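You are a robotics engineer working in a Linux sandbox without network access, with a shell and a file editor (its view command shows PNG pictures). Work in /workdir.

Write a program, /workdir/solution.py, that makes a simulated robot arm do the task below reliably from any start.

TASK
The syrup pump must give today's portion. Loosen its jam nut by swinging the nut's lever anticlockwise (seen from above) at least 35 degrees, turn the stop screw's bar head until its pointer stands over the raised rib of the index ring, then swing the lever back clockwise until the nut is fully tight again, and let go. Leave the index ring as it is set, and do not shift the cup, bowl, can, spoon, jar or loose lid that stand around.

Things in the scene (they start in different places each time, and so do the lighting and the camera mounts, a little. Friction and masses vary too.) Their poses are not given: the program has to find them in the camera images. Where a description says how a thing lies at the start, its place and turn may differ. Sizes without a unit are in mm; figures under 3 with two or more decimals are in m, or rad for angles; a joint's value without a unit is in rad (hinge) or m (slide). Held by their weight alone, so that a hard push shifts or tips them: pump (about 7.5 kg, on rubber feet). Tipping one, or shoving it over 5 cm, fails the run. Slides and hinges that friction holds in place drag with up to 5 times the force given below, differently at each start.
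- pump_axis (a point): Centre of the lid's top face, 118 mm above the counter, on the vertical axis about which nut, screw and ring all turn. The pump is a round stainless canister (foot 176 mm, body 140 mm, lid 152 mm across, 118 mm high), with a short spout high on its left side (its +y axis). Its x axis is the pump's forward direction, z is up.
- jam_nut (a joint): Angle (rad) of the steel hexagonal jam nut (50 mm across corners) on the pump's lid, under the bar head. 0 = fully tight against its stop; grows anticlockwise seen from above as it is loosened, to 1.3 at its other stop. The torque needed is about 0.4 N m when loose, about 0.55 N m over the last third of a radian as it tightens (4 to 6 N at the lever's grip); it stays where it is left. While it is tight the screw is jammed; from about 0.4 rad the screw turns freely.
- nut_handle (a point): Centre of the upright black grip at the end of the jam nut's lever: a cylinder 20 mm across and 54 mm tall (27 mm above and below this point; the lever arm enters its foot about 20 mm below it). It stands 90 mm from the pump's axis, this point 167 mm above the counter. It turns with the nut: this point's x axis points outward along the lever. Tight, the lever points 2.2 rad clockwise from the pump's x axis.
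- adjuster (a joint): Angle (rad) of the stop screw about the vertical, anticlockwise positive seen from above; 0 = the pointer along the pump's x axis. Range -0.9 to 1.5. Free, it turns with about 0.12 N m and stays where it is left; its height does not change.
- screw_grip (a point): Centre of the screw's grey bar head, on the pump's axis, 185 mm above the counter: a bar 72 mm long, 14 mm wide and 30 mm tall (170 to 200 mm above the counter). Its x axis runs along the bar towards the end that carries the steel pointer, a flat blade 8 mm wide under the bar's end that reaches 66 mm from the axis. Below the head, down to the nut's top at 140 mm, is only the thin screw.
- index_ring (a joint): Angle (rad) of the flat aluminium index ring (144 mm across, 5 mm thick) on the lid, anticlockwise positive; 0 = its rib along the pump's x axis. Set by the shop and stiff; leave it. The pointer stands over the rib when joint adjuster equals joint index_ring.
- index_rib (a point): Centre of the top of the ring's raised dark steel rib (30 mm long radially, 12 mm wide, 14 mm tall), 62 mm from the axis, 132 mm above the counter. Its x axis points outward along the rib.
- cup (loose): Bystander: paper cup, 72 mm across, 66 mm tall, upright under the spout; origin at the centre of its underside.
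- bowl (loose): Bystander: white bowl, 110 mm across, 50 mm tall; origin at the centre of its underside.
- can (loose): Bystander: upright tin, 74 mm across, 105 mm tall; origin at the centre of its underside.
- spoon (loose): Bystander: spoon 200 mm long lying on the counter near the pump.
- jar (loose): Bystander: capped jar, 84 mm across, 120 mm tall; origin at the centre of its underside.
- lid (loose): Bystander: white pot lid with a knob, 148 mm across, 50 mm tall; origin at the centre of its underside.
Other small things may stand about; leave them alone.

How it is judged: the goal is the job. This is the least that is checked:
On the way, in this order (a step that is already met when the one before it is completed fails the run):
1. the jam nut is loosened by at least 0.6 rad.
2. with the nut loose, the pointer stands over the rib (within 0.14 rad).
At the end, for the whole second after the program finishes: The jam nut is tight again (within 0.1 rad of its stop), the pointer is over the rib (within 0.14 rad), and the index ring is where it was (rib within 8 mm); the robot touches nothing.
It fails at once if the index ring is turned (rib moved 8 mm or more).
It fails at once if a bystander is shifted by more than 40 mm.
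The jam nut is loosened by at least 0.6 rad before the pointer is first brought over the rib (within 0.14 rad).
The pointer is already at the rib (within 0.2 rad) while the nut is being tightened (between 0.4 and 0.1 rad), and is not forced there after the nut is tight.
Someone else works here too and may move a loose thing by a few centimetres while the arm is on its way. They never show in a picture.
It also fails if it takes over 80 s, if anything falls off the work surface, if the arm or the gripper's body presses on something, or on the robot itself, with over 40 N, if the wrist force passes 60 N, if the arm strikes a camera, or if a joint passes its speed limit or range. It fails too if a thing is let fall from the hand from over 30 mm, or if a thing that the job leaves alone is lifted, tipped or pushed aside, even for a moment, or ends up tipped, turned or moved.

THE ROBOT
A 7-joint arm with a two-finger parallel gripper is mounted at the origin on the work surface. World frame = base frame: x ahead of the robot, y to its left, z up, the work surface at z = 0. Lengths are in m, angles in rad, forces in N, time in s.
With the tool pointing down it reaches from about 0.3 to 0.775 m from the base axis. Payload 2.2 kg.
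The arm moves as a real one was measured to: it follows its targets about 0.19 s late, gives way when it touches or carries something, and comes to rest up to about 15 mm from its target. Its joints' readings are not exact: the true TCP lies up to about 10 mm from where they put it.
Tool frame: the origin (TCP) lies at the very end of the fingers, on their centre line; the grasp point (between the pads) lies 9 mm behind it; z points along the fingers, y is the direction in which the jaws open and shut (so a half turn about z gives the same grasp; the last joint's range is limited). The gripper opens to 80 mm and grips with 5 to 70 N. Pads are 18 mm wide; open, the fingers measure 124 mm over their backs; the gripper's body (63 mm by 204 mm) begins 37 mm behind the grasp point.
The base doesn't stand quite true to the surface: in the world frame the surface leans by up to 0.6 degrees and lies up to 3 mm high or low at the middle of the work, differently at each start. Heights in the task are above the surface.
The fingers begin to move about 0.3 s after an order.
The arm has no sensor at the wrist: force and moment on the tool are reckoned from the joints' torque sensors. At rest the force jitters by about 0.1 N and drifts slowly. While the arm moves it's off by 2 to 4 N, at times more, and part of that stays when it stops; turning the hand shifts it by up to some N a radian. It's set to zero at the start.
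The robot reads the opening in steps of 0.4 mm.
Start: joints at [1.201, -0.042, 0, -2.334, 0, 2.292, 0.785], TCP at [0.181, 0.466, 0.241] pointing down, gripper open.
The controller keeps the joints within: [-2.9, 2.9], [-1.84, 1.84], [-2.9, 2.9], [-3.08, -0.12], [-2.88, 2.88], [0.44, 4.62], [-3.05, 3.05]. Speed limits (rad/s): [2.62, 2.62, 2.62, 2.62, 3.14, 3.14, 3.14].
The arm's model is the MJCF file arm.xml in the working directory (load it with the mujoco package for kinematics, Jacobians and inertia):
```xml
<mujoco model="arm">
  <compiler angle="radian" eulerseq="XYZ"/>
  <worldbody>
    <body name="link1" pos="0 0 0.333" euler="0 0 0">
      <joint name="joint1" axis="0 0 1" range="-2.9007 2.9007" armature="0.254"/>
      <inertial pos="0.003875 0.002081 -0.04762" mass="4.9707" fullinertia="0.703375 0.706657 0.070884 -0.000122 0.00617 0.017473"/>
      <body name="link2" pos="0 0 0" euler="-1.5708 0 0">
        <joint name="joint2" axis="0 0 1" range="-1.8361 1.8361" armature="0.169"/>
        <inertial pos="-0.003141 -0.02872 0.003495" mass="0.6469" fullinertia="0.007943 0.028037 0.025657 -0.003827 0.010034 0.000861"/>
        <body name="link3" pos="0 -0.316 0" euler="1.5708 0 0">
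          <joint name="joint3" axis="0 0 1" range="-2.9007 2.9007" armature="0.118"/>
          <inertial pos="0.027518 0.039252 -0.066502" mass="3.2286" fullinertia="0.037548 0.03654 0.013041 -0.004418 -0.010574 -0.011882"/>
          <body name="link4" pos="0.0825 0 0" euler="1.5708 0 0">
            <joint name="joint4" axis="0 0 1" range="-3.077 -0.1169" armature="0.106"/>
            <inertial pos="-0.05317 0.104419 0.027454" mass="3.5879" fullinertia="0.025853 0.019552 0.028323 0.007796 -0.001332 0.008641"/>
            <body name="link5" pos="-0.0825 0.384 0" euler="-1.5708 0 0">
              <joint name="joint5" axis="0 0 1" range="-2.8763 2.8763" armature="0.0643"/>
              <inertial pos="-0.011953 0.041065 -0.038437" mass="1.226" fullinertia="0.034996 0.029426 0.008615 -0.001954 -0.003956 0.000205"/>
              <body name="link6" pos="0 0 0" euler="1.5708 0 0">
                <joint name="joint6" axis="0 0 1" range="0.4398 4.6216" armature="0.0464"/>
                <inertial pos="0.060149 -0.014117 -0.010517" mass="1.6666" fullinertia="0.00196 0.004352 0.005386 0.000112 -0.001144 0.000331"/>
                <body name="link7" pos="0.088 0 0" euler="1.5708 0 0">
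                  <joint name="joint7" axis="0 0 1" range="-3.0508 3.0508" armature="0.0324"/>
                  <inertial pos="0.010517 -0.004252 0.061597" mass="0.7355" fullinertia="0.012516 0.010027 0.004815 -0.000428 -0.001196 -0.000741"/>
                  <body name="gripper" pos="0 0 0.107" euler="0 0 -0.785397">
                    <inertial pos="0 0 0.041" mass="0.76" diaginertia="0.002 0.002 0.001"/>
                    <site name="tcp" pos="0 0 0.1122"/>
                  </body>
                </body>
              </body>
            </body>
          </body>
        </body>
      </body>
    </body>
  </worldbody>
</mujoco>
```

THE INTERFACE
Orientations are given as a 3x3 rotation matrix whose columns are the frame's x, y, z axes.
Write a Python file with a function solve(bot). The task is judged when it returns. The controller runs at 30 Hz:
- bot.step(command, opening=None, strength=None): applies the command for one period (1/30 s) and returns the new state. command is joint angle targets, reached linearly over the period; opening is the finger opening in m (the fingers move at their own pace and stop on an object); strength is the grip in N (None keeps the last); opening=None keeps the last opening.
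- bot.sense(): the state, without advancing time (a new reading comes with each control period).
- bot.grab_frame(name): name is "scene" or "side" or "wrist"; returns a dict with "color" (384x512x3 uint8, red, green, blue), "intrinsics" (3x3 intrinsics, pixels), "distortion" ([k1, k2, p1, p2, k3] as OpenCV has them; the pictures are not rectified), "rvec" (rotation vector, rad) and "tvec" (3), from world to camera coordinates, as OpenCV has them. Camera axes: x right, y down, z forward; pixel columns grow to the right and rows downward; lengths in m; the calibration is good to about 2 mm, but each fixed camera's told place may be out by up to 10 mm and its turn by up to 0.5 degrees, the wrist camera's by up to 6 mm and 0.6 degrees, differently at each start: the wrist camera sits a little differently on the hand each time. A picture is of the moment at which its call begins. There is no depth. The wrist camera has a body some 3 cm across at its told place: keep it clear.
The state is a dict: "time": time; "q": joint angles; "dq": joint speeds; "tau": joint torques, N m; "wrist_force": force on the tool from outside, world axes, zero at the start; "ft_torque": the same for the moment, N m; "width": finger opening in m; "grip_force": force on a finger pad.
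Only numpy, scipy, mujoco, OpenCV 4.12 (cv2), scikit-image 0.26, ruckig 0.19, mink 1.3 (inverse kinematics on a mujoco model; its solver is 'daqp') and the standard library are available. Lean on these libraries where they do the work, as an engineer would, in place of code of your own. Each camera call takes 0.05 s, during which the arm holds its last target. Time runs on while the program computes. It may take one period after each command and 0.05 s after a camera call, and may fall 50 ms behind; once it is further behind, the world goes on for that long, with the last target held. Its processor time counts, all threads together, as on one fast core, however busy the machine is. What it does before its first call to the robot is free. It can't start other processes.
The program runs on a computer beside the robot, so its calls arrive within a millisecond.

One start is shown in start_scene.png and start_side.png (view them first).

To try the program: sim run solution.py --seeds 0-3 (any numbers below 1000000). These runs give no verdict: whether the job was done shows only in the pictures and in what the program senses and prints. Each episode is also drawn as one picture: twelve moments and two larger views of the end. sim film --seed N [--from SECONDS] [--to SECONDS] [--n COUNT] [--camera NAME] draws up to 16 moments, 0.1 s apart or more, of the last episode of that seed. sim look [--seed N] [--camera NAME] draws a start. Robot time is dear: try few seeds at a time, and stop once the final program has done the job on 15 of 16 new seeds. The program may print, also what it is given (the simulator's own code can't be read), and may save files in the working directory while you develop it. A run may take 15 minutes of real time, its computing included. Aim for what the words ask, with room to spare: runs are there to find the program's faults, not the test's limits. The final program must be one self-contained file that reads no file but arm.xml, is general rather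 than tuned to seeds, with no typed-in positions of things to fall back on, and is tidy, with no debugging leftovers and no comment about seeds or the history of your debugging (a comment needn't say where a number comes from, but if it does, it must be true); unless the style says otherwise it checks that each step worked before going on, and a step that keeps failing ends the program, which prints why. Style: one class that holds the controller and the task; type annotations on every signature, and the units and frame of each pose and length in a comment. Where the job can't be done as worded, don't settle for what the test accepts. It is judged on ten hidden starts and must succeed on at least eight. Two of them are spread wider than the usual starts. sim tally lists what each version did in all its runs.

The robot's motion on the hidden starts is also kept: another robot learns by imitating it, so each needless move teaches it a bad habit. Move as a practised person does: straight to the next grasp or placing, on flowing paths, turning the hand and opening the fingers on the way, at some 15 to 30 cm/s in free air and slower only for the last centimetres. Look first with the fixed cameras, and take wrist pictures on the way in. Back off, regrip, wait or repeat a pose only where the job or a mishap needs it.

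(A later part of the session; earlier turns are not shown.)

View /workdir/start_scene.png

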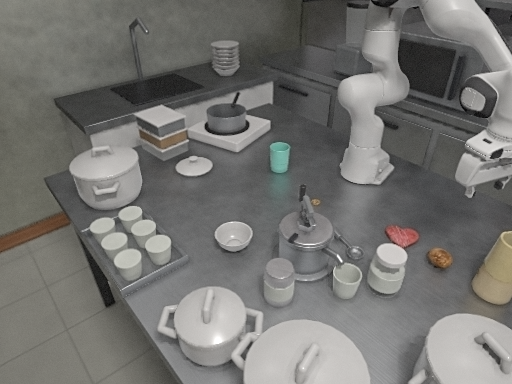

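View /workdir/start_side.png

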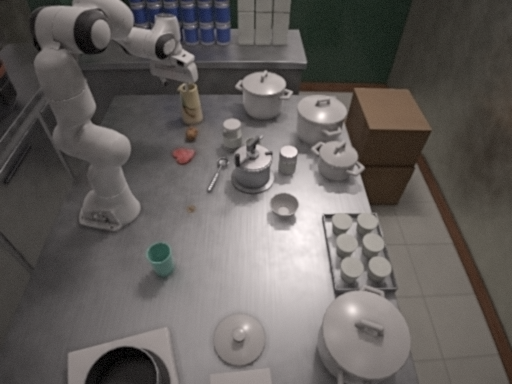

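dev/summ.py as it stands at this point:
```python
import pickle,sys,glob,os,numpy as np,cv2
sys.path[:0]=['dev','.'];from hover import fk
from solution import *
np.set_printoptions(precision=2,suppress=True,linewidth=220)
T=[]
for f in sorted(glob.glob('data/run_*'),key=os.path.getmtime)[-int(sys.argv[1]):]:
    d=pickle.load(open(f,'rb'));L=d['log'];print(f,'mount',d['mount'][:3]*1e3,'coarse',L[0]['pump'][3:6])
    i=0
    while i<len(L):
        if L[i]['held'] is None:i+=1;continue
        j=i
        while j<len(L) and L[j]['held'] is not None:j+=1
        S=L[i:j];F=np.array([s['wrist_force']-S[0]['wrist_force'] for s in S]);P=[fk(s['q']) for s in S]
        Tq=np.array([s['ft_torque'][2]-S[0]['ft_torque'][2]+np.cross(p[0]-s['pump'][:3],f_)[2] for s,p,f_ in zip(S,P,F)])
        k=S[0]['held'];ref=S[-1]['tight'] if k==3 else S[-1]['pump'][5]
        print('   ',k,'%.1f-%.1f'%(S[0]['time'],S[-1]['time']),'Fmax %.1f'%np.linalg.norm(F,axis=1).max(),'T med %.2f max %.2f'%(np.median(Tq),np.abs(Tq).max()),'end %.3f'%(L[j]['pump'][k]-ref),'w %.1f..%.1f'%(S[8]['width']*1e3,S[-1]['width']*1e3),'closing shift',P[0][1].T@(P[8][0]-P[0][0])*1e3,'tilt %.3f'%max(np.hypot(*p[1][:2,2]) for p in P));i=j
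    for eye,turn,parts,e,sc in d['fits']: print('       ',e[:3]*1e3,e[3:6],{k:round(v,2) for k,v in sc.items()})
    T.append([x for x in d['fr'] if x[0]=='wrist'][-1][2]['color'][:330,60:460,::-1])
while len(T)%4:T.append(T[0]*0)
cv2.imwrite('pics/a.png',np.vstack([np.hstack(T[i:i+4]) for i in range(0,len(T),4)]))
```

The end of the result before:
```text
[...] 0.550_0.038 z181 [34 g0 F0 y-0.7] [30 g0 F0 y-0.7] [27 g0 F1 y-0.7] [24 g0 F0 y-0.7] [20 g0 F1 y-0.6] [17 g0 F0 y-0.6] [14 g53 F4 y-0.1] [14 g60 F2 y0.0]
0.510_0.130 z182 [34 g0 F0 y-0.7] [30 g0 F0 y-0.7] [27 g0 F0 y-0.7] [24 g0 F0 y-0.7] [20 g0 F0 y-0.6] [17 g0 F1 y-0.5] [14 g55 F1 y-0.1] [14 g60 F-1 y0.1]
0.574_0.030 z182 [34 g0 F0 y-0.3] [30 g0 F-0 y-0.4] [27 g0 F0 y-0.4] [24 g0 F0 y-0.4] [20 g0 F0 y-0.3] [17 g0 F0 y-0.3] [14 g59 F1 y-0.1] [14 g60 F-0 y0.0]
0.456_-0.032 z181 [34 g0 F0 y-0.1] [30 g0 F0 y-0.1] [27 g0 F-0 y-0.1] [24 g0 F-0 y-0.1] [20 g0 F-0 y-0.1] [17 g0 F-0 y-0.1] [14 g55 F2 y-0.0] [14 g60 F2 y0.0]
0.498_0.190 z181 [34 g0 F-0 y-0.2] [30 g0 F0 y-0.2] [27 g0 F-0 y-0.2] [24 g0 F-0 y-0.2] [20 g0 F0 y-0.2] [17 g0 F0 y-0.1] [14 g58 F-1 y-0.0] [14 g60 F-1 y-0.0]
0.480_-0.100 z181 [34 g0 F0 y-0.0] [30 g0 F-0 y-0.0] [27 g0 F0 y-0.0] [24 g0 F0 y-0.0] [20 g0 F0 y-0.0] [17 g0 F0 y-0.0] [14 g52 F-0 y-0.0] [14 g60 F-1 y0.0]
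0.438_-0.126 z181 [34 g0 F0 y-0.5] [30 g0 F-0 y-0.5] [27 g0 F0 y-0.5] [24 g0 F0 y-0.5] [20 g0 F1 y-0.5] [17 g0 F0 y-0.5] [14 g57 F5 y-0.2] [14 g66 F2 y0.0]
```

```bash
cd /workdir; cat > dev/fault.txt <<'E'

_P=PumpSetter
class PumpSetter(_P):
    n=0;aims=0;looks=0
    def survey(s):
        super().survey();s.pump[:2]+=[.03,-.035];s.eased[:]=s.pump;s.mode=int(s.pump[0]*1000)
    def measure(s,view,parts):
        s.looks+=1
        if BLANK and s.looks<=2: view['slope']=view['slope']*0;view['light']=view['light']*0
        yield from super().measure(view,parts)
    def over(s,part,height,radius=None):
        if not BLANK and s.n==3 and part==LEVER and radius is None: radius=.125
        return super().over(part,height,radius)
    def grasp(s,part):
        s.n+=1;print('grasp',part,round(s.now(),1));return super().grasp(part)
    def aim(s):
        s.aims+=1
        if BLANK and s.aims==1:
            t=s.turn
            def short(goal,speed):
                for late in t(goal+.2,speed):
                    if late>0:s.pump[BAR]=s.pump[RIB]
                    yield late
            s.turn=short;super().aim();del s.turn
        else: super().aim()
E
for b in True False; do (cat solution.py; echo "BLANK=$b"; cat dev/fault.txt dev/wrap.txt) > dev/fault_$b.py; done; sim run dev/fault_True.py --seeds 30;  sim run dev/fault_False.py --seeds 31; python dev/summ.py 2
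```

```bash
cd /workdir; cat solution.py; awk 'length>100{print FILENAME": "FNR": "length}' solution.py
```

```text
seed 30: ran (22.87 s)
  peaks (forces smoothed over 0.04 s; joint_speed as a share of its limit): {'wrist_N': 8.42, 'joint_speed': 0.56}
  printed:
    grasp 3 0.1
    could not take hold of the lever
    grasp 3 4.0
    grasp 4 7.2
    grasp 3 10.6
    grasp 4 12.9
    grasp 3 16.0
    Done in 6 steps: pointer -0.023 rad from the rib, lever -0.012 rad from tight.
    data/run_0.514_-0.099.pkl
seed 30 drawn, picture: /workdir/pics/film_45_30.png
1 run
seed 31: ran (21.6 s)
  peaks (forces smoothed over 0.04 s; joint_speed as a share of its limit): {'wrist_N': 6.7, 'joint_speed': 0.55}
  printed:
    grasp 3 0.1
    grasp 4 6.1
    grasp 3 9.7
    could not take hold of the lever
    grasp 3 15.4
    Done in 4 steps: pointer +0.013 rad from the rib, lever -0.003 rad from tight.
    data/run_0.612_-0.039.pkl
seed 31 drawn, picture: /workdir/pics/film_46_31.png
1 run
data/run_0.514_-0.099.pkl mount [ 3.61 -0.67 -2.36] coarse [-2.02  0.34  0.34]
    3 5.2-6.8 Fmax 4.6 T med -0.38 max 0.74 end 0.807 w 19.1..19.1 closing shift [ 0.21 -0.07  0.02] tilt 0.003
    4 8.8-10.2 Fmax 11.9 T med 0.29 max 0.70 end 0.000 w 14.0..13.6 closing shift [-0.14  1.01 -0.21] tilt 0.002
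Traceback (most recent call last):
  File "/workdir/dev/summ.py", line 16, in <module>
    print('   ',k,'%.1f-%.1f'%(S[0]['time'],S[-1]['time']),'Fmax %.1f'%np.linalg.norm(F,axis=1).max(),'T med %.2f max %.2f'%(np.median(Tq),np.abs(Tq).max()),'end %.3f'%(L[j]['pump'][k]-ref),'w %.1f..%.1f'%(S[8]['width']*1e3,S[-1]['width']*1e3),'closing shift',P[0][1].T@(P[8][0]-P[0][0])*1e3,'tilt %.3f'%max(np.hypot(*p[1][:2,2]) for p in P));i=j
                                                                                                                                                                                                              ~^^^
IndexError: list index out of range
```

```text
"""Set the syrup pump's portion: loosen the jam nut, turn the pointer to the rib, tighten the nut.

Lengths are in m, angles in rad, forces in N, times in s.  Frames:
  world  the robot's base frame, as the joint readings give it;
  tool   origin at the fingertips, z along the fingers, y along the jaws' travel;
  part   origin on the counter under the pump's axis, z up, x outward along the lever, bar or rib.
A "pose" is the tool pointing down: [x, y, z (m, world), heading of its x axis (rad, world)].
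A "pump" is [x, y, z (m, world) of the lid's centre, headings of the lever, the bar and the rib
(rad, world), lean of the axis towards x and towards y (rad, world)].
"""
from collections import Counter
from typing import Any, Callable, Iterator

import cv2
import mujoco
import numpy as np
from scipy.interpolate import BSpline, make_interp_spline
from scipy.ndimage import gaussian_filter1d
from scipy.spatial.transform import Rotation

Array = np.ndarray
View = dict[str, Any]  # a picture with its gradient and calibration, see make_view

LEVER, BAR, RIB = 3, 4, 5  # where the headings stand in a pump
LEAN = slice(6, 8)         # and its lean
PERIOD = 1 / 30            # s
NAMES = {LEVER: "lever", BAR: "bar head", RIB: "rib"}

# The pump.
LID_HEIGHT = 0.118                         # m, part frames
LEVER_RADIUS = 0.090                       # m, part frames
THICKNESS = {LEVER: 0.020, BAR: 0.014}     # m between the pads when the part is held
TIGHT_HEADING = -2.2                       # rad: the tight lever, from the pump's x axis
SCREW_RANGE = (-1.05, 1.65)                # rad from the pump's x axis, with a margin

# The job.
LOOSEN = 0.82                              # rad that the lever is swung
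GRASP_HEIGHT = {LEVER: 0.165, BAR: 0.182}  # m, part frames: fingertips when the part is held
CLEAR_HEIGHT = 0.230                       # m, part frames: fingertips pass over everything
VIEW_HEIGHT = 0.290                        # m, part frames: the wrist camera sees the whole lid
OPENING = 0.046                            # m between the pads on the way to a grasp
STRENGTH = 60.0                            # N of grip
FORCE_LIMIT = 45.0                         # N on the tool at which a turn is given up
GOOD_FIT = 0.3                             # least edge score of a part that counts as seen
TRIES = 3

# The motion.
SPEED, ARRIVAL_SPEED = 0.28, 0.08          # m/s in free air and over the last 15 mm
ACCELERATION = 0.7                         # m/s^2
TURN_LEVERAGE = 0.17                       # m of travel that a radian of the hand's turn counts for
GAIN, TRIM_RATE = 0.4, 2.5                 # feedback on the pose: proportional, integral (1/s)
GIVE = 1 / 2000                            # m/N that the hand yields across a held part's motion
FINGER_DELAY = 0.3                         # s

# The arm's servo, fitted to its logged motion: springs and dampers at the joints and the flange.
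SERVO_DELAY = 0.06                                                        # s
JOINT_STIFFNESS = 0.825 * np.array([40, 30, 50, 25, 35, 25, 10])          # N m/rad
JOINT_DAMPING = 1.04 * np.array([4, 6, 5, 5, 3, 2, 1])                    # N m s/rad
JOINT_FRICTION = np.array([1.09, 1.03, 1.20, 0.67, 0.95, 0.75, 0.36])     # N m
JOINT_LOAD = np.array([0.15, -1.16, 0.10, 1.00, -0.18, 0.13, -0.04])      # N m
FLANGE_STIFFNESS = np.repeat([505.0, 13.6], 3)                            # N/m, N m/rad
FLANGE_DAMPING = np.repeat([53.0, 2.85], 3)                               # N s/m, N m s/rad


def wrap(angle: Array | float) -> Array | float:
    """The angle (rad) brought into [-pi, pi)."""
    return (angle + np.pi) % (2 * np.pi) - np.pi


def timetable(distances: Array, limits: Array, acceleration: float,
              values: Array) -> tuple[Callable[[float], Array], float]:
    """Values along a path as a smooth function of time (s), and the path's duration (s).

    The path is run from rest to rest within a speed limit for each of its distances; distances,
    limits and acceleration share any one unit.
    """
    speeds = np.r_[0.0, limits[1:-1], 0.0]
    room = 2 * acceleration * np.abs(distances[:, None] - distances)
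    speeds = np.sqrt((speeds ** 2 + room).min(1))
    times = 0.1 + np.r_[0.0, np.cumsum(2 * np.diff(distances) / (speeds[1:] + speeds[:-1]))]
    ticks = np.arange(0.0, times[-1] + 0.11, 0.005)
    timed = make_interp_spline(times, values, 1)(np.clip(ticks, times[0], times[-1]))
    smooth = make_interp_spline(ticks, gaussian_filter1d(timed, 11, 0, mode="nearest", radius=24), 1)
    return lambda time: smooth(np.clip(time, 0.0, ticks[-1])), ticks[-1]


def pointing_down(heading: float) -> Array:
    """Rotation (tool to world) of the tool pointing down with its x axis at a heading (rad)."""
    c, s = np.cos(heading), np.sin(heading)
    return np.array([[c, s, 0.0], [s, -c, 0.0], [0.0, 0.0, -1.0]])


def pose_error(goal: tuple[Array, Array], actual: tuple[Array, Array]) -> Array:
    """[shift (m), turn (rotation vector, rad)] from one (place, rotation) to another, world."""
    return np.r_[goal[0] - actual[0], Rotation.from_matrix(goal[1] @ actual[1].T).as_rotvec()]


def place(points: Array, pump: Array, heading: Array | float) -> Array:
    """Points (m, part frame) in the world, for one heading (rad) or a leading axis of many."""
    heading = np.reshape(heading, np.shape(heading) + (1,) * (points.ndim - 1))
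    c, s = np.cos(heading), np.sin(heading)
    x, y = c * points[..., 0] - s * points[..., 1], s * points[..., 0] + c * points[..., 1]
    z = points[..., 2] - LID_HEIGHT
    lean_x, lean_y = pump[LEAN]
    return np.stack([x + lean_x * z, y + lean_y * z, z - lean_x * x - lean_y * y], -1) + pump[:3]


def line(start: tuple, end: tuple, count: int) -> Array:
    """A straight edge as short strokes, shape (count, 2 ends, 3), in the ends' unit and frame."""
    knots = np.linspace(start, end, count + 1)
    return np.stack([knots[:-1], knots[1:]], 1)


def circle(x: float, radius: float, z: float, count: int) -> Array:
    """A level circle about (x, 0, z) (m, part frame) as short strokes."""
    turn = np.linspace(0, 2 * np.pi, count, endpoint=False)[:, None] + [-0.02, 0.02]
    return np.stack([x + radius * np.cos(turn), radius * np.sin(turn), z + 0 * turn], -1)


def mirrored(*edges: Array) -> Array:
    """The strokes together with their mirror images in y."""
    half = np.concatenate(edges)
    return np.concatenate([half, half * [1, -1, 1]])


# Outlines (m, part frames) as they show in wrist pictures, a little inside the rounded edges.
RIM_EDGES = np.concatenate([circle(0, 0.0707, 0.123, 60), circle(0, 0.076, 0.118, 40)])
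PART_EDGES = {
    LEVER: mirrored(circle(LEVER_RADIUS, 0.0095, 0.194, 24)[:7],
                    line((LEVER_RADIUS, 0.0095, 0.145), (LEVER_RADIUS, 0.0095, 0.190), 8)),
    BAR: mirrored(line((-0.033, 0.007, 0.199), (0.033, 0.007, 0.199), 18),
                  line((0.036, 0, 0.199), (0.036, 0.005, 0.199), 2),
                  line((-0.036, 0, 0.199), (-0.036, 0.005, 0.199), 2),
                  line((0.042, 0.0038, 0.171), (0.064, 0.0038, 0.171), 8)),
    RIB: mirrored(line((0.049, 0.006, 0.131), (0.075, 0.006, 0.131), 10),
                  line((0.047, 0, 0.131), (0.047, 0.005, 0.131), 2),
                  line((0.077, 0, 0.131), (0.077, 0.005, 0.131), 2)),
}
# Centre lines of the dark parts (m, part frames), and how far (m) to each side it is lighter.
DARK_CORES = {
    LEVER: (line((LEVER_RADIUS, 0, 0.148), (LEVER_RADIUS, 0, 0.188), 6), 0.017),
    RIB: (line((0.050, 0, 0.127), (0.074, 0, 0.127), 5), 0.015),
}
# Outline of the fully open fingertips (m, tool frame), as measured in wrist pictures.
FINGER_EDGES = 1e-3 * mirrored(
    line((7.5, 41.5, -2), (7.5, 54, -2), 8),
    line((7.5, 49.9, -3), (7.5, 49.9, -16), 7),
    line((7.5, 54.8, -3), (7.5, 55, -16), 5),
    line((7.5, 41, -16.9), (7.5, 48.5, -16.9), 4),
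    line((6.3, 48.9, -16.9), (-8.7, 48.9, -16.9), 8),
    line((-9.9, 41, -16.9), (-9.9, 48.5, -16.9), 6),
    line((-9.9, 40.2, -12), (-9.9, 40.2, -16), 3))


def make_view(frame: dict[str, Any]) -> View:
    """Log brightness and its gradient, with the camera's turn and place (m) in the world."""
    grey = cv2.cvtColor(frame["color"], cv2.COLOR_RGB2GRAY).astype(np.float32)
    light = cv2.GaussianBlur(cv2.log(grey + 12), (0, 0), 0.7)
    slope = cv2.merge([cv2.Sobel(light, -1, 1, 0, scale=1 / 8),
                       cv2.Sobel(light, -1, 0, 1, scale=1 / 8)])
    turn = cv2.Rodrigues(np.asarray(frame["rvec"], float))[0].T
    return {"light": light, "slope": slope, "turn": turn, "eye": -turn @ np.ravel(frame["tvec"]),
            "matrix": np.asarray(frame["intrinsics"]), "lens": np.ravel(frame["distortion"])}


def project(view: View, points: Array) -> Array:
    """Pixels of points (m, world) of any shape; OpenCV's lens model without its Jacobians."""
    local = (points.reshape(-1, 3) - view["eye"]) @ view["turn"]
    x, y = local[:, 0] / local[:, 2], local[:, 1] / local[:, 2]
    k1, k2, p1, p2, k3 = view["lens"]
    r2 = np.minimum(x * x + y * y, 2.0)
    gain = 1 + r2 * (k1 + r2 * (k2 + r2 * k3)) + 2 * (p1 * y + p2 * x)
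    matrix = view["matrix"]
    pixels = np.stack([matrix[0, 0] * (x * gain + p2 * r2) + matrix[0, 2],
                       matrix[1, 1] * (y * gain + p1 * r2) + matrix[1, 2]], -1)
    return pixels.reshape(points.shape[:-1] + (2,))


def sample(image: Array, pixels: Array) -> Array:
    """The image's values at pixels of any shape."""
    grid = pixels.reshape(-1, pixels.shape[-2], 2).astype(np.float32)
    values = cv2.remap(image, grid, None, cv2.INTER_LINEAR, borderMode=cv2.BORDER_REPLICATE)
    return values.reshape(pixels.shape[:-1] + image.shape[2:])


def in_picture(view: View, pixels: Array) -> Array:
    """Which of the pixels lie inside the picture."""
    rows, columns = view["light"].shape
    u, v = pixels[..., 0], pixels[..., 1]
    return (u > 2) & (u < columns - 3) & (v > 2) & (v < rows - 3)


def stroke_pixels(view: View, strokes: Array) -> tuple[Array, Array]:
    """Middles (pixels) and unit normals, in the picture, of strokes (m, world)."""
    ends = project(view, strokes)
    along = ends[..., 1, :] - ends[..., 0, :]
    along /= np.hypot(along[..., :1], along[..., 1:]) + 1e-9
    return (ends[..., 0, :] + ends[..., 1, :]) / 2, along[..., ::-1] * [1, -1]


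def edge_strength(view: View, pixels: Array, normals: Array) -> Array:
    """From 0 to 1: how clearly an edge with the given normal passes through each pixel."""
    slope = sample(view["slope"], pixels)
    gx, gy = slope[..., 0], slope[..., 1]
    across = (gx * normals[..., 0] + gy * normals[..., 1]) ** 2
    along = gx * gx + gy * gy - across
    return across / (across + 4 * along + 0.04 ** 2) * in_picture(view, pixels)


def edge_score(view: View, strokes: Array) -> Array:
    """Mean edge strength of an outline (m, world), or of each of many."""
    return edge_strength(view, *stroke_pixels(view, strokes)).mean(-1)


def dark_score(view: View, part: int, pump: Array, headings: Array | float) -> Array:
    """For each heading (rad): how much darker the part would be than both of its sides."""
    core, reach = DARK_CORES[part]
    strokes = place(core, pump, headings)
    pixels, normals = stroke_pixels(view, strokes)
    depth = (strokes[..., 0, :] - view["eye"]) @ view["turn"][:, 2:]
    side = normals * reach * view["matrix"][0, 0] / depth
    left, middle, right = (sample(view["light"], pixels + k * side) for k in (-1, 0, 1))
    contrast = np.clip(np.minimum(left, right) - middle, -0.2, 0.6)
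    return (contrast * in_picture(view, pixels)).mean(-1)


def circle_map(view: View, xs: Array, ys: Array, z: float, radius: float) -> Array:
    """For each centre of a grid (m, world): evidence of a level circle of this radius (m)."""
    cell = xs[1] - xs[0]
    grid = np.stack([*np.meshgrid(xs, ys), np.full((len(ys), len(xs)), z)], -1)
    plan = sample(view["light"], project(view, grid))
    gx, gy = cv2.Sobel(plan, -1, 1, 0, scale=1 / 8), cv2.Sobel(plan, -1, 0, 1, scale=1 / 8)
    power = gx * gx + gy * gy + 0.02 ** 2
    half = int(radius / cell) + 3
    u, v = np.meshgrid(*[np.arange(-half, half + 1) * cell] * 2)
    band = np.exp(-0.5 * ((np.hypot(u, v) - radius) / 0.002) ** 2)
    band, doubled = band / band.sum(), 2 * np.arctan2(v, u)
    return (cv2.filter2D((gx * gx - gy * gy) / power, -1, band * np.cos(doubled))
            + cv2.filter2D(2 * gx * gy / power, -1, band * np.sin(doubled)))


def fit_edges(view: View, outline: Callable[[Array], Array], guess: Array, spread: Array,
              reaches: tuple[float, ...]) -> Array:
    """Parameters that lay outline(parameters) (m, world) on the picture's nearby edges.

    spread is how far each parameter is expected to be from the guess; one robust Gauss-Newton
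    step is made for each reach (pixels) within which edges are sought.
    """
    found = guess.copy()
    pixels, normals = stroke_pixels(view, outline(guess))
    moved = np.array([project(view, outline(guess + step).mean(-2))
                      for step in np.diag(spread * 0.01)])
    jacobian = ((moved - project(view, outline(guess).mean(-2))) * normals).sum(-1).T / 0.01
    for reach in reaches:
        pixels, normals = stroke_pixels(view, outline(found))
        shifts = np.linspace(-reach, reach, 21)
        probes = pixels[:, None] + shifts[:, None] * normals[:, None]
        across = np.abs((sample(view["slope"], probes) * normals[:, None]).sum(-1))
        crest = (across[:, 1:-1] >= across[:, :-2]) & (across[:, 1:-1] > across[:, 2:])
        strength = edge_strength(view, probes, normals[:, None])[:, 1:-1] * crest
        strength = strength * np.exp(-1.5 * (shifts[1:-1] / reach) ** 2)
        miss, weight = shifts[1:-1][strength.argmax(1)], strength.max(1)
        step = np.zeros(len(guess))
        for _ in range(3):
            robust = weight / (1 + ((miss - jacobian @ step) / (0.3 * reach)) ** 2)
            step = np.linalg.solve(jacobian.T * robust @ jacobian + np.eye(len(guess)),
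                                   jacobian.T @ (robust * miss) - (found - guess) / spread)
        found = found + step * spread
    return found


def pump_outline(pump: Array, parts: tuple[int, ...]) -> Array:
    """Strokes (m, world) of the lid's rim and of the given parts."""
    return np.concatenate([place(RIM_EDGES, pump, 0.0)]
                          + [place(PART_EDGES[part], pump, pump[part]) for part in parts])


def find_pump(views: list[View]) -> Array | None:
    """The pump, to a centimetre or two, from the fixed cameras; its bar is not yet measured."""
    xs, ys = np.arange(0.20, 0.88, 0.004), np.arange(-0.48, 0.56, 0.004)  # m, world
    maps = [circle_map(view, xs, ys, 0.119, 0.075) + 0.6 * circle_map(view, xs, ys, 0.008, 0.088)
            for view in views]
    # Each camera's calibration may put the pump a few cells from where the other does.
    both = sum(cv2.GaussianBlur(cv2.dilate(one, np.ones((7, 7))), (0, 0), 1) for one in maps)
< truncated lines 285-460 >
...se of a smooth motion.

        A held part guides the hand, which yields to it; with push, not along the jaws' travel.
        """
        time = self.now()
        self.wanted = pose
        self.plan = self.plan[1:] + [self.solve_joints(pose)]
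        self.plan_times = self.plan_times[1:] + [time]
        motion = make_interp_spline(self.plan_times, self.plan, 2)
        joints = motion(time - PERIOD)
        lead = self.lead(joints, motion(time - PERIOD, 1), motion(time - PERIOD, 2))
        goal = self.tool(motion(time - 2 * PERIOD - SERVO_DELAY))
        measured = self.tool(self.state["q"])
        error = pose_error(goal, measured)
        if self.held is not None:
            force, jaws = self.force(), measured[1][:, 1]
            error[:3] += GIVE * (force - push * jaws * (force @ jaws))
            error[3:5] = 0
        self.trim += TRIM_RATE * PERIOD * error
        command = joints + lead + np.linalg.pinv(self.jacobian(), 1e-2) @ (self.trim + GAIN * error)
        low, high = self.model.jnt_range.T
        command = np.clip(command, low + 0.05, high - 0.05)
        self.command = np.clip(command, self.command - 0.09, self.command + 0.09)
        self.state = self.bot.step(self.command, self.opening, STRENGTH)
        next(self.work, None)
        for stage, source in enumerate([self.pump, *self.eased[:-1]]):
            self.eased[stage] += 0.3 * (source - self.eased[stage])

    def stay_here(self) -> None:
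        """Take the measured pose as the wanted one."""
        self.wanted = self.pose()
        self.plan = [self.solve_joints(self.wanted)] * len(self.plan)

    # ---- Seeing ----

    def survey(self) -> None:
        """Find the pump with the fixed cameras and calibrate the wrist camera on the fingers."""
        position, rotation = self.tool(self.state["q"])
        view = make_view(self.bot.grab_frame("wrist"))
        view.update(eye=rotation.T @ (view["eye"] - position), turn=rotation.T @ view["turn"])
        error, score = find_mount_error(view)
        if score > 0.5:
            self.mount_error = error
        for _ in range(TRIES):
            pump = find_pump([make_view(self.bot.grab_frame(name)) for name in ("scene", "side")])
            if pump is not None:
                break
        else:
            raise RuntimeError("the fixed cameras do not show the pump")
        # Count the headings so that the last joint stays nearest the middle of its range.
        middle = np.arctan2(pump[1], pump[0]) + np.pi / 4
        self.tight = pump[LEVER] = middle + wrap(pump[LEVER] + np.pi - middle) - np.pi
        forward = self.tight - TIGHT_HEADING
        pump[[BAR, RIB]] = forward + wrap(pump[RIB] - forward)
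        self.pump = pump
        self.eased[:] = pump

    def look(self, parts: tuple[int, ...]) -> None:
        """Take a wrist picture of some parts; it is worked through over the next periods."""
        self.finish_work()
        rotation = self.tool(self.state["q"])[1]
        view = make_view(self.bot.grab_frame("wrist"))
        view["eye"] = view["eye"] + rotation @ self.mount_error[:3]
        view["turn"] = cv2.Rodrigues(rotation @ self.mount_error[3:])[0] @ view["turn"]
        self.work = self.measure(view, parts)
        next(self.work)

    def measure(self, view: View, parts: tuple[int, ...]) -> Iterator[None]:
        """Update the pump from a wrist view of some parts, pausing between stages."""
        pump = self.pump.copy()
        pump[:3] = find_lid(view, pump[:3])
        yield
        pump = fit_pump(view, pump, ())
        pump[LEAN] = self.pump[LEAN]
        for part in parts:
            if part in self.seen:
                bounds = pump[part] + np.array([-0.25, 0.25])
            elif part == LEVER:
                bounds = pump[part] + np.array([-0.7, 0.7])
            else:
                bounds = self.tight - TIGHT_HEADING + np.array(SCREW_RANGE)
            pump = find_part(view, part, pump, *bounds)
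        yield
        pump = fit_pump(view, pump, parts)
        found = {part for part in parts if shows(view, pump, part)}
        if found:
            kept = list(NAMES.keys() - found)
            pump[kept] = self.pump[kept]
            self.pump, self.seen = pump, self.seen | found

    def finish_work(self) -> None:
        """Complete the processing of the last picture."""
        for _ in self.work:
            pass

    # ---- Moving ----

    def over(self, part: int, height: float, radius: float | None = None) -> Array:
        """The pose at a height (m, part frame) over a part's grasp, or at another radius (m).

        The jaws close across the part, with the wrist camera on the side of the pointer.
        """
        pump = self.eased[-1]
        if radius is None:
            radius = LEVER_RADIUS if part == LEVER else 0.0
        position = place(np.array([radius, 0.0, height]), pump, pump[part])
        return np.r_[position, pump[part] + (np.pi if part == LEVER else 0.0)]

    def travel(self, corners: Callable[[], list[Array]],
               arrival_speed: float = ARRIVAL_SPEED) -> Iterator[tuple[float, float]]:
        """Move from here along a curve that rounds the corner poses and ends at the last.

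        The corners follow the latest estimate of the pump.  After each period it yields the
        distance (m) and the time (s) still to go.
        """
        start = self.wanted
        count = len(corners()) + 1
        knots = np.r_[0, 0, np.linspace(0, 1, count - 1), 1, 1]
        blend = BSpline(knots, np.eye(count), 2)
        shares = np.linspace(0, 1, 150)
        path = blend(shares) @ np.array([start, *corners()]) * [1, 1, 1, TURN_LEVERAGE]
        distances = np.r_[0, np.cumsum(np.linalg.norm(np.diff(path, axis=0), axis=1) + 1e-7)]
        bend = np.linalg.norm(np.gradient(np.gradient(path, distances, axis=0), distances, axis=0),
                              axis=1)
        limits = np.minimum(SPEED, np.sqrt(1.5 * ACCELERATION / (bend + 1e-6)))
        limits[distances > distances[-1] - 0.015] = arrival_speed
        timed, duration = timetable(distances, limits, ACCELERATION,
                                    np.c_[blend(shares), distances[-1] - distances])
        began, elapsed = self.now() - PERIOD, 0.0
        while elapsed < duration:
            elapsed = self.now() - began
            *weights, distance = timed(elapsed)
            self.drive(weights @ np.array([start, *corners()]))
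            yield distance, duration - elapsed

    def reach(self, part: int) -> bool:
        """Go to a part, taking wrist pictures on the way, and close on it.  True if it is held."""
        start = self.wanted
        from_afar = np.linalg.norm(start[:2] - self.pump[:2]) > 0.15

        def corners() -> list[Array]:
            goal = self.over(part, GRASP_HEIGHT[part])
            if from_afar:
                view = self.over(part, VIEW_HEIGHT + 0.03, 0.03)
                lift = 0.65 * start + 0.35 * view
                lift[2] = view[2]
                return [lift, view, self.over(part, VIEW_HEIGHT - 0.01), goal]
            above = self.over(part, CLEAR_HEIGHT)
            return [np.r_[start[:2], max(above[2], start[2]), start[3]], above, goal]

        pictures = [0.20, 0.135] if from_afar else [0.10]  # m still to go when they are taken
        parts = (BAR, RIB, LEVER) if from_afar else (BAR, RIB if part == BAR else LEVER)
        for distance, time_left in self.travel(corners):
            if pictures and distance < pictures[0]:
                pictures.pop(0)
                self.look(parts)
            if self.seen == NAMES.keys():
                self.opening = OPENING if time_left > FINGER_DELAY + 0.2 else 0.0
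            elif distance < 0.075:
                return False
            if distance > 0.06:
                self.free_force = self.state["wrist_force"]
            elif self.force()[2] > 15:
                return False
        return self.close(part)

    def close(self, part: int) -> bool:
        """Wait for the closing fingers to stop.  True if they hold something of the part's size."""
        deadline, widths = self.now() + 2.0, []
        while self.now() < deadline:
            widths.append(self.state["width"])
            if self.held is None and widths[-1] < THICKNESS[part] + 0.014:
                self.held, self.free_force = part, self.state["wrist_force"]
            if self.state["grip_force"] > STRENGTH / 2 and np.ptp(widths[-2:]) < 0.0005:
                break
            self.drive(self.wanted)
        self.stay_here()
        return self.holds(part)

    def holds(self, part: int) -> bool:
        """Whether the fingers press on something as thick as the part."""
        return abs(self.state["width"] - THICKNESS[part]) < 0.005 and self.state["grip_force"] > 5

    def grasp(self, part: int) -> bool:
        """Take hold of a part; failing that, back off and measure the pump afresh."""
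        if self.reach(part):
            return True
        print(f"could not take hold of the {NAMES[part]}")
        self.release()
        self.inspect((BAR, LEVER) if self.aimed() else (BAR, RIB, LEVER))
        return False

    def release(self) -> None:
        """Open the fingers, taking the load off the arm before they move."""
        self.stay_here()
        loaded = self.held is not None
        self.opening, self.held = max(OPENING, self.opening), None
        clear, began = min(self.state["width"] + 0.004, OPENING - 0.002), self.now()
        while self.state["width"] < clear and self.now() < began + 2.0:
            if loaded and self.now() < began + FINGER_DELAY:
                self.trim *= 0.65
                self.stay_here()
            self.drive(self.wanted)

    def inspect(self, parts: tuple[int, ...]) -> None:
        """Rise clear of the pump to where all of it shows, and measure some of its parts."""
        start = self.wanted

        def corners() -> list[Array]:
            view = self.over(LEVER, VIEW_HEIGHT - 0.02, 0.055)
            return [np.r_[start[:2], view[2] - 0.01, start[3]], view]

        for _ in self.travel(corners, SPEED):
            pass
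        self.look(parts)
        self.finish_work()

    def heading(self) -> float:
        """The held part's heading (rad, world), as the hand's pose gives it."""
        pose = self.pose()
        if self.held == BAR:
            return pose[3]
        x, y, _ = pose[:3] - self.over(BAR, GRASP_HEIGHT[LEVER])[:3]
        return pose[3] - np.pi + wrap(np.arctan2(y, x) - pose[3] + np.pi)

    def turn(self, goal: float, speed: float, slow_part: float = 0.0) -> Iterator[float]:
        """Turn the held part to a heading (rad, world) at a speed (rad/s), then keep it there.

        The last slow_part (rad) is crept.  After each period it yields the time (s) since the
        hand was due at the goal; it ends if the part slips out or resists too hard.
        """
        part, first, start = self.held, self.heading(), self.pose()
        axis = self.over(BAR, GRASP_HEIGHT[part])[:3]
        upward = np.r_[self.pump[LEAN], 1.0]
        angles = np.linspace(0, abs(goal - first) + 1e-4, 80)
        limits = np.where(angles > angles[-1] - slow_part, 0.2, speed)
        timed, duration = timetable(angles, limits, 3 * speed, np.sign(goal - first) * angles)
        began = self.now() - PERIOD
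        while self.holds(part) and np.linalg.norm(self.force()) < FORCE_LIMIT:
            elapsed = self.now() - began
            angle = timed(elapsed)
            position = axis + Rotation.from_rotvec(angle * upward).apply(start[:3] - axis)
            self.drive(np.r_[position, start[3] + angle], push=part == LEVER)
            self.pump[part] = self.heading()
            yield elapsed - duration

    # ---- The job ----

    def aimed(self) -> bool:
        """Whether the pointer has been brought over the rib."""
        return self.lever_moved and abs(self.pump[BAR] - self.pump[RIB]) < 0.10

    def loosen(self) -> None:
        """Swing the lever anticlockwise from its tight stop, and let go."""
        if not self.grasp(LEVER):
            return
        if not self.lever_moved:
            self.tight, self.lever_moved = self.heading(), True
        self.locked = False
        for late in self.turn(self.tight + LOOSEN, 0.8):
            if late > 1.5 or (late > -0.05 and self.pump[LEVER] > self.tight + LOOSEN - 0.05):
                break
        self.release()

    def aim(self) -> None:
        """Turn the bar head until the pointer stands over the rib, and let go."""
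        if not self.grasp(BAR):
            return
        # Head a little beyond the rib, since friction holds the hand back.
        sense = np.sign(self.pump[RIB] - self.heading())
        for late in self.turn(self.pump[RIB] + 0.025 * sense, 1.1):
            if late > 1.5 or sense * (self.pump[RIB] - self.pump[BAR]) < 0.004:
                break
        self.release()

    def tighten(self) -> None:
        """Swing the lever clockwise until it is felt against its stop, let go and check."""
        if not self.grasp(LEVER):
            return
        stopped = False
        if self.aimed():
            headings, torques = [], []  # rad and N m at each period
            for late in self.turn(self.tight - 0.16, 0.8, slow_part=0.21):
                headings.append(self.pump[LEVER])
                torques.append(self.torque())
                stalled = headings[-1] < self.tight + 0.04 and np.ptp(headings[-5:]) < 0.012
                stopped = stalled and (torques[-1] > min(torques[-10:]) + 0.4 or late > 0)
                if stopped or late > 1.5:
                    break
        self.release()
        if stopped:
            self.inspect((BAR, LEVER))
            self.locked = self.pump[LEVER] < self.tight + 0.07

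    def next_step(self) -> Callable[[], None] | None:
        """What the measured state of the pump calls for next; None when the job is done."""
        if self.aimed():
            return None if self.locked else self.tighten
        loose = self.lever_moved and self.pump[LEVER] > self.tight + LOOSEN - 0.12
        return self.aim if loose else self.loosen

    def run(self) -> None:
        """Do the job; a step is repeated only if its result does not show."""
        self.survey()
        tried: Counter[str] = Counter()
        while (step := self.next_step()) is not None:
            tried[step.__name__] += 1
            if tried[step.__name__] > TRIES:
                raise RuntimeError(f"the step '{step.__name__}' failed {TRIES} times")
            step()
        print(f"Done in {tried.total()} steps: pointer {self.pump[BAR] - self.pump[RIB]:+.3f} rad "
              f"from the rib, lever {self.pump[LEVER] - self.tight:+.3f} rad from tight.")


def solve(bot: Any) -> None:
    """Entry point."""
    try:
        PumpSetter(bot).run()
    except RuntimeError as reason:
        print(f"Stopped: {reason}.")
solution.py: 83: 101
solution.py: 341: 103
solution.py: 390: 102
solution.py: 439: 103
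solution.py: 443: 103
```

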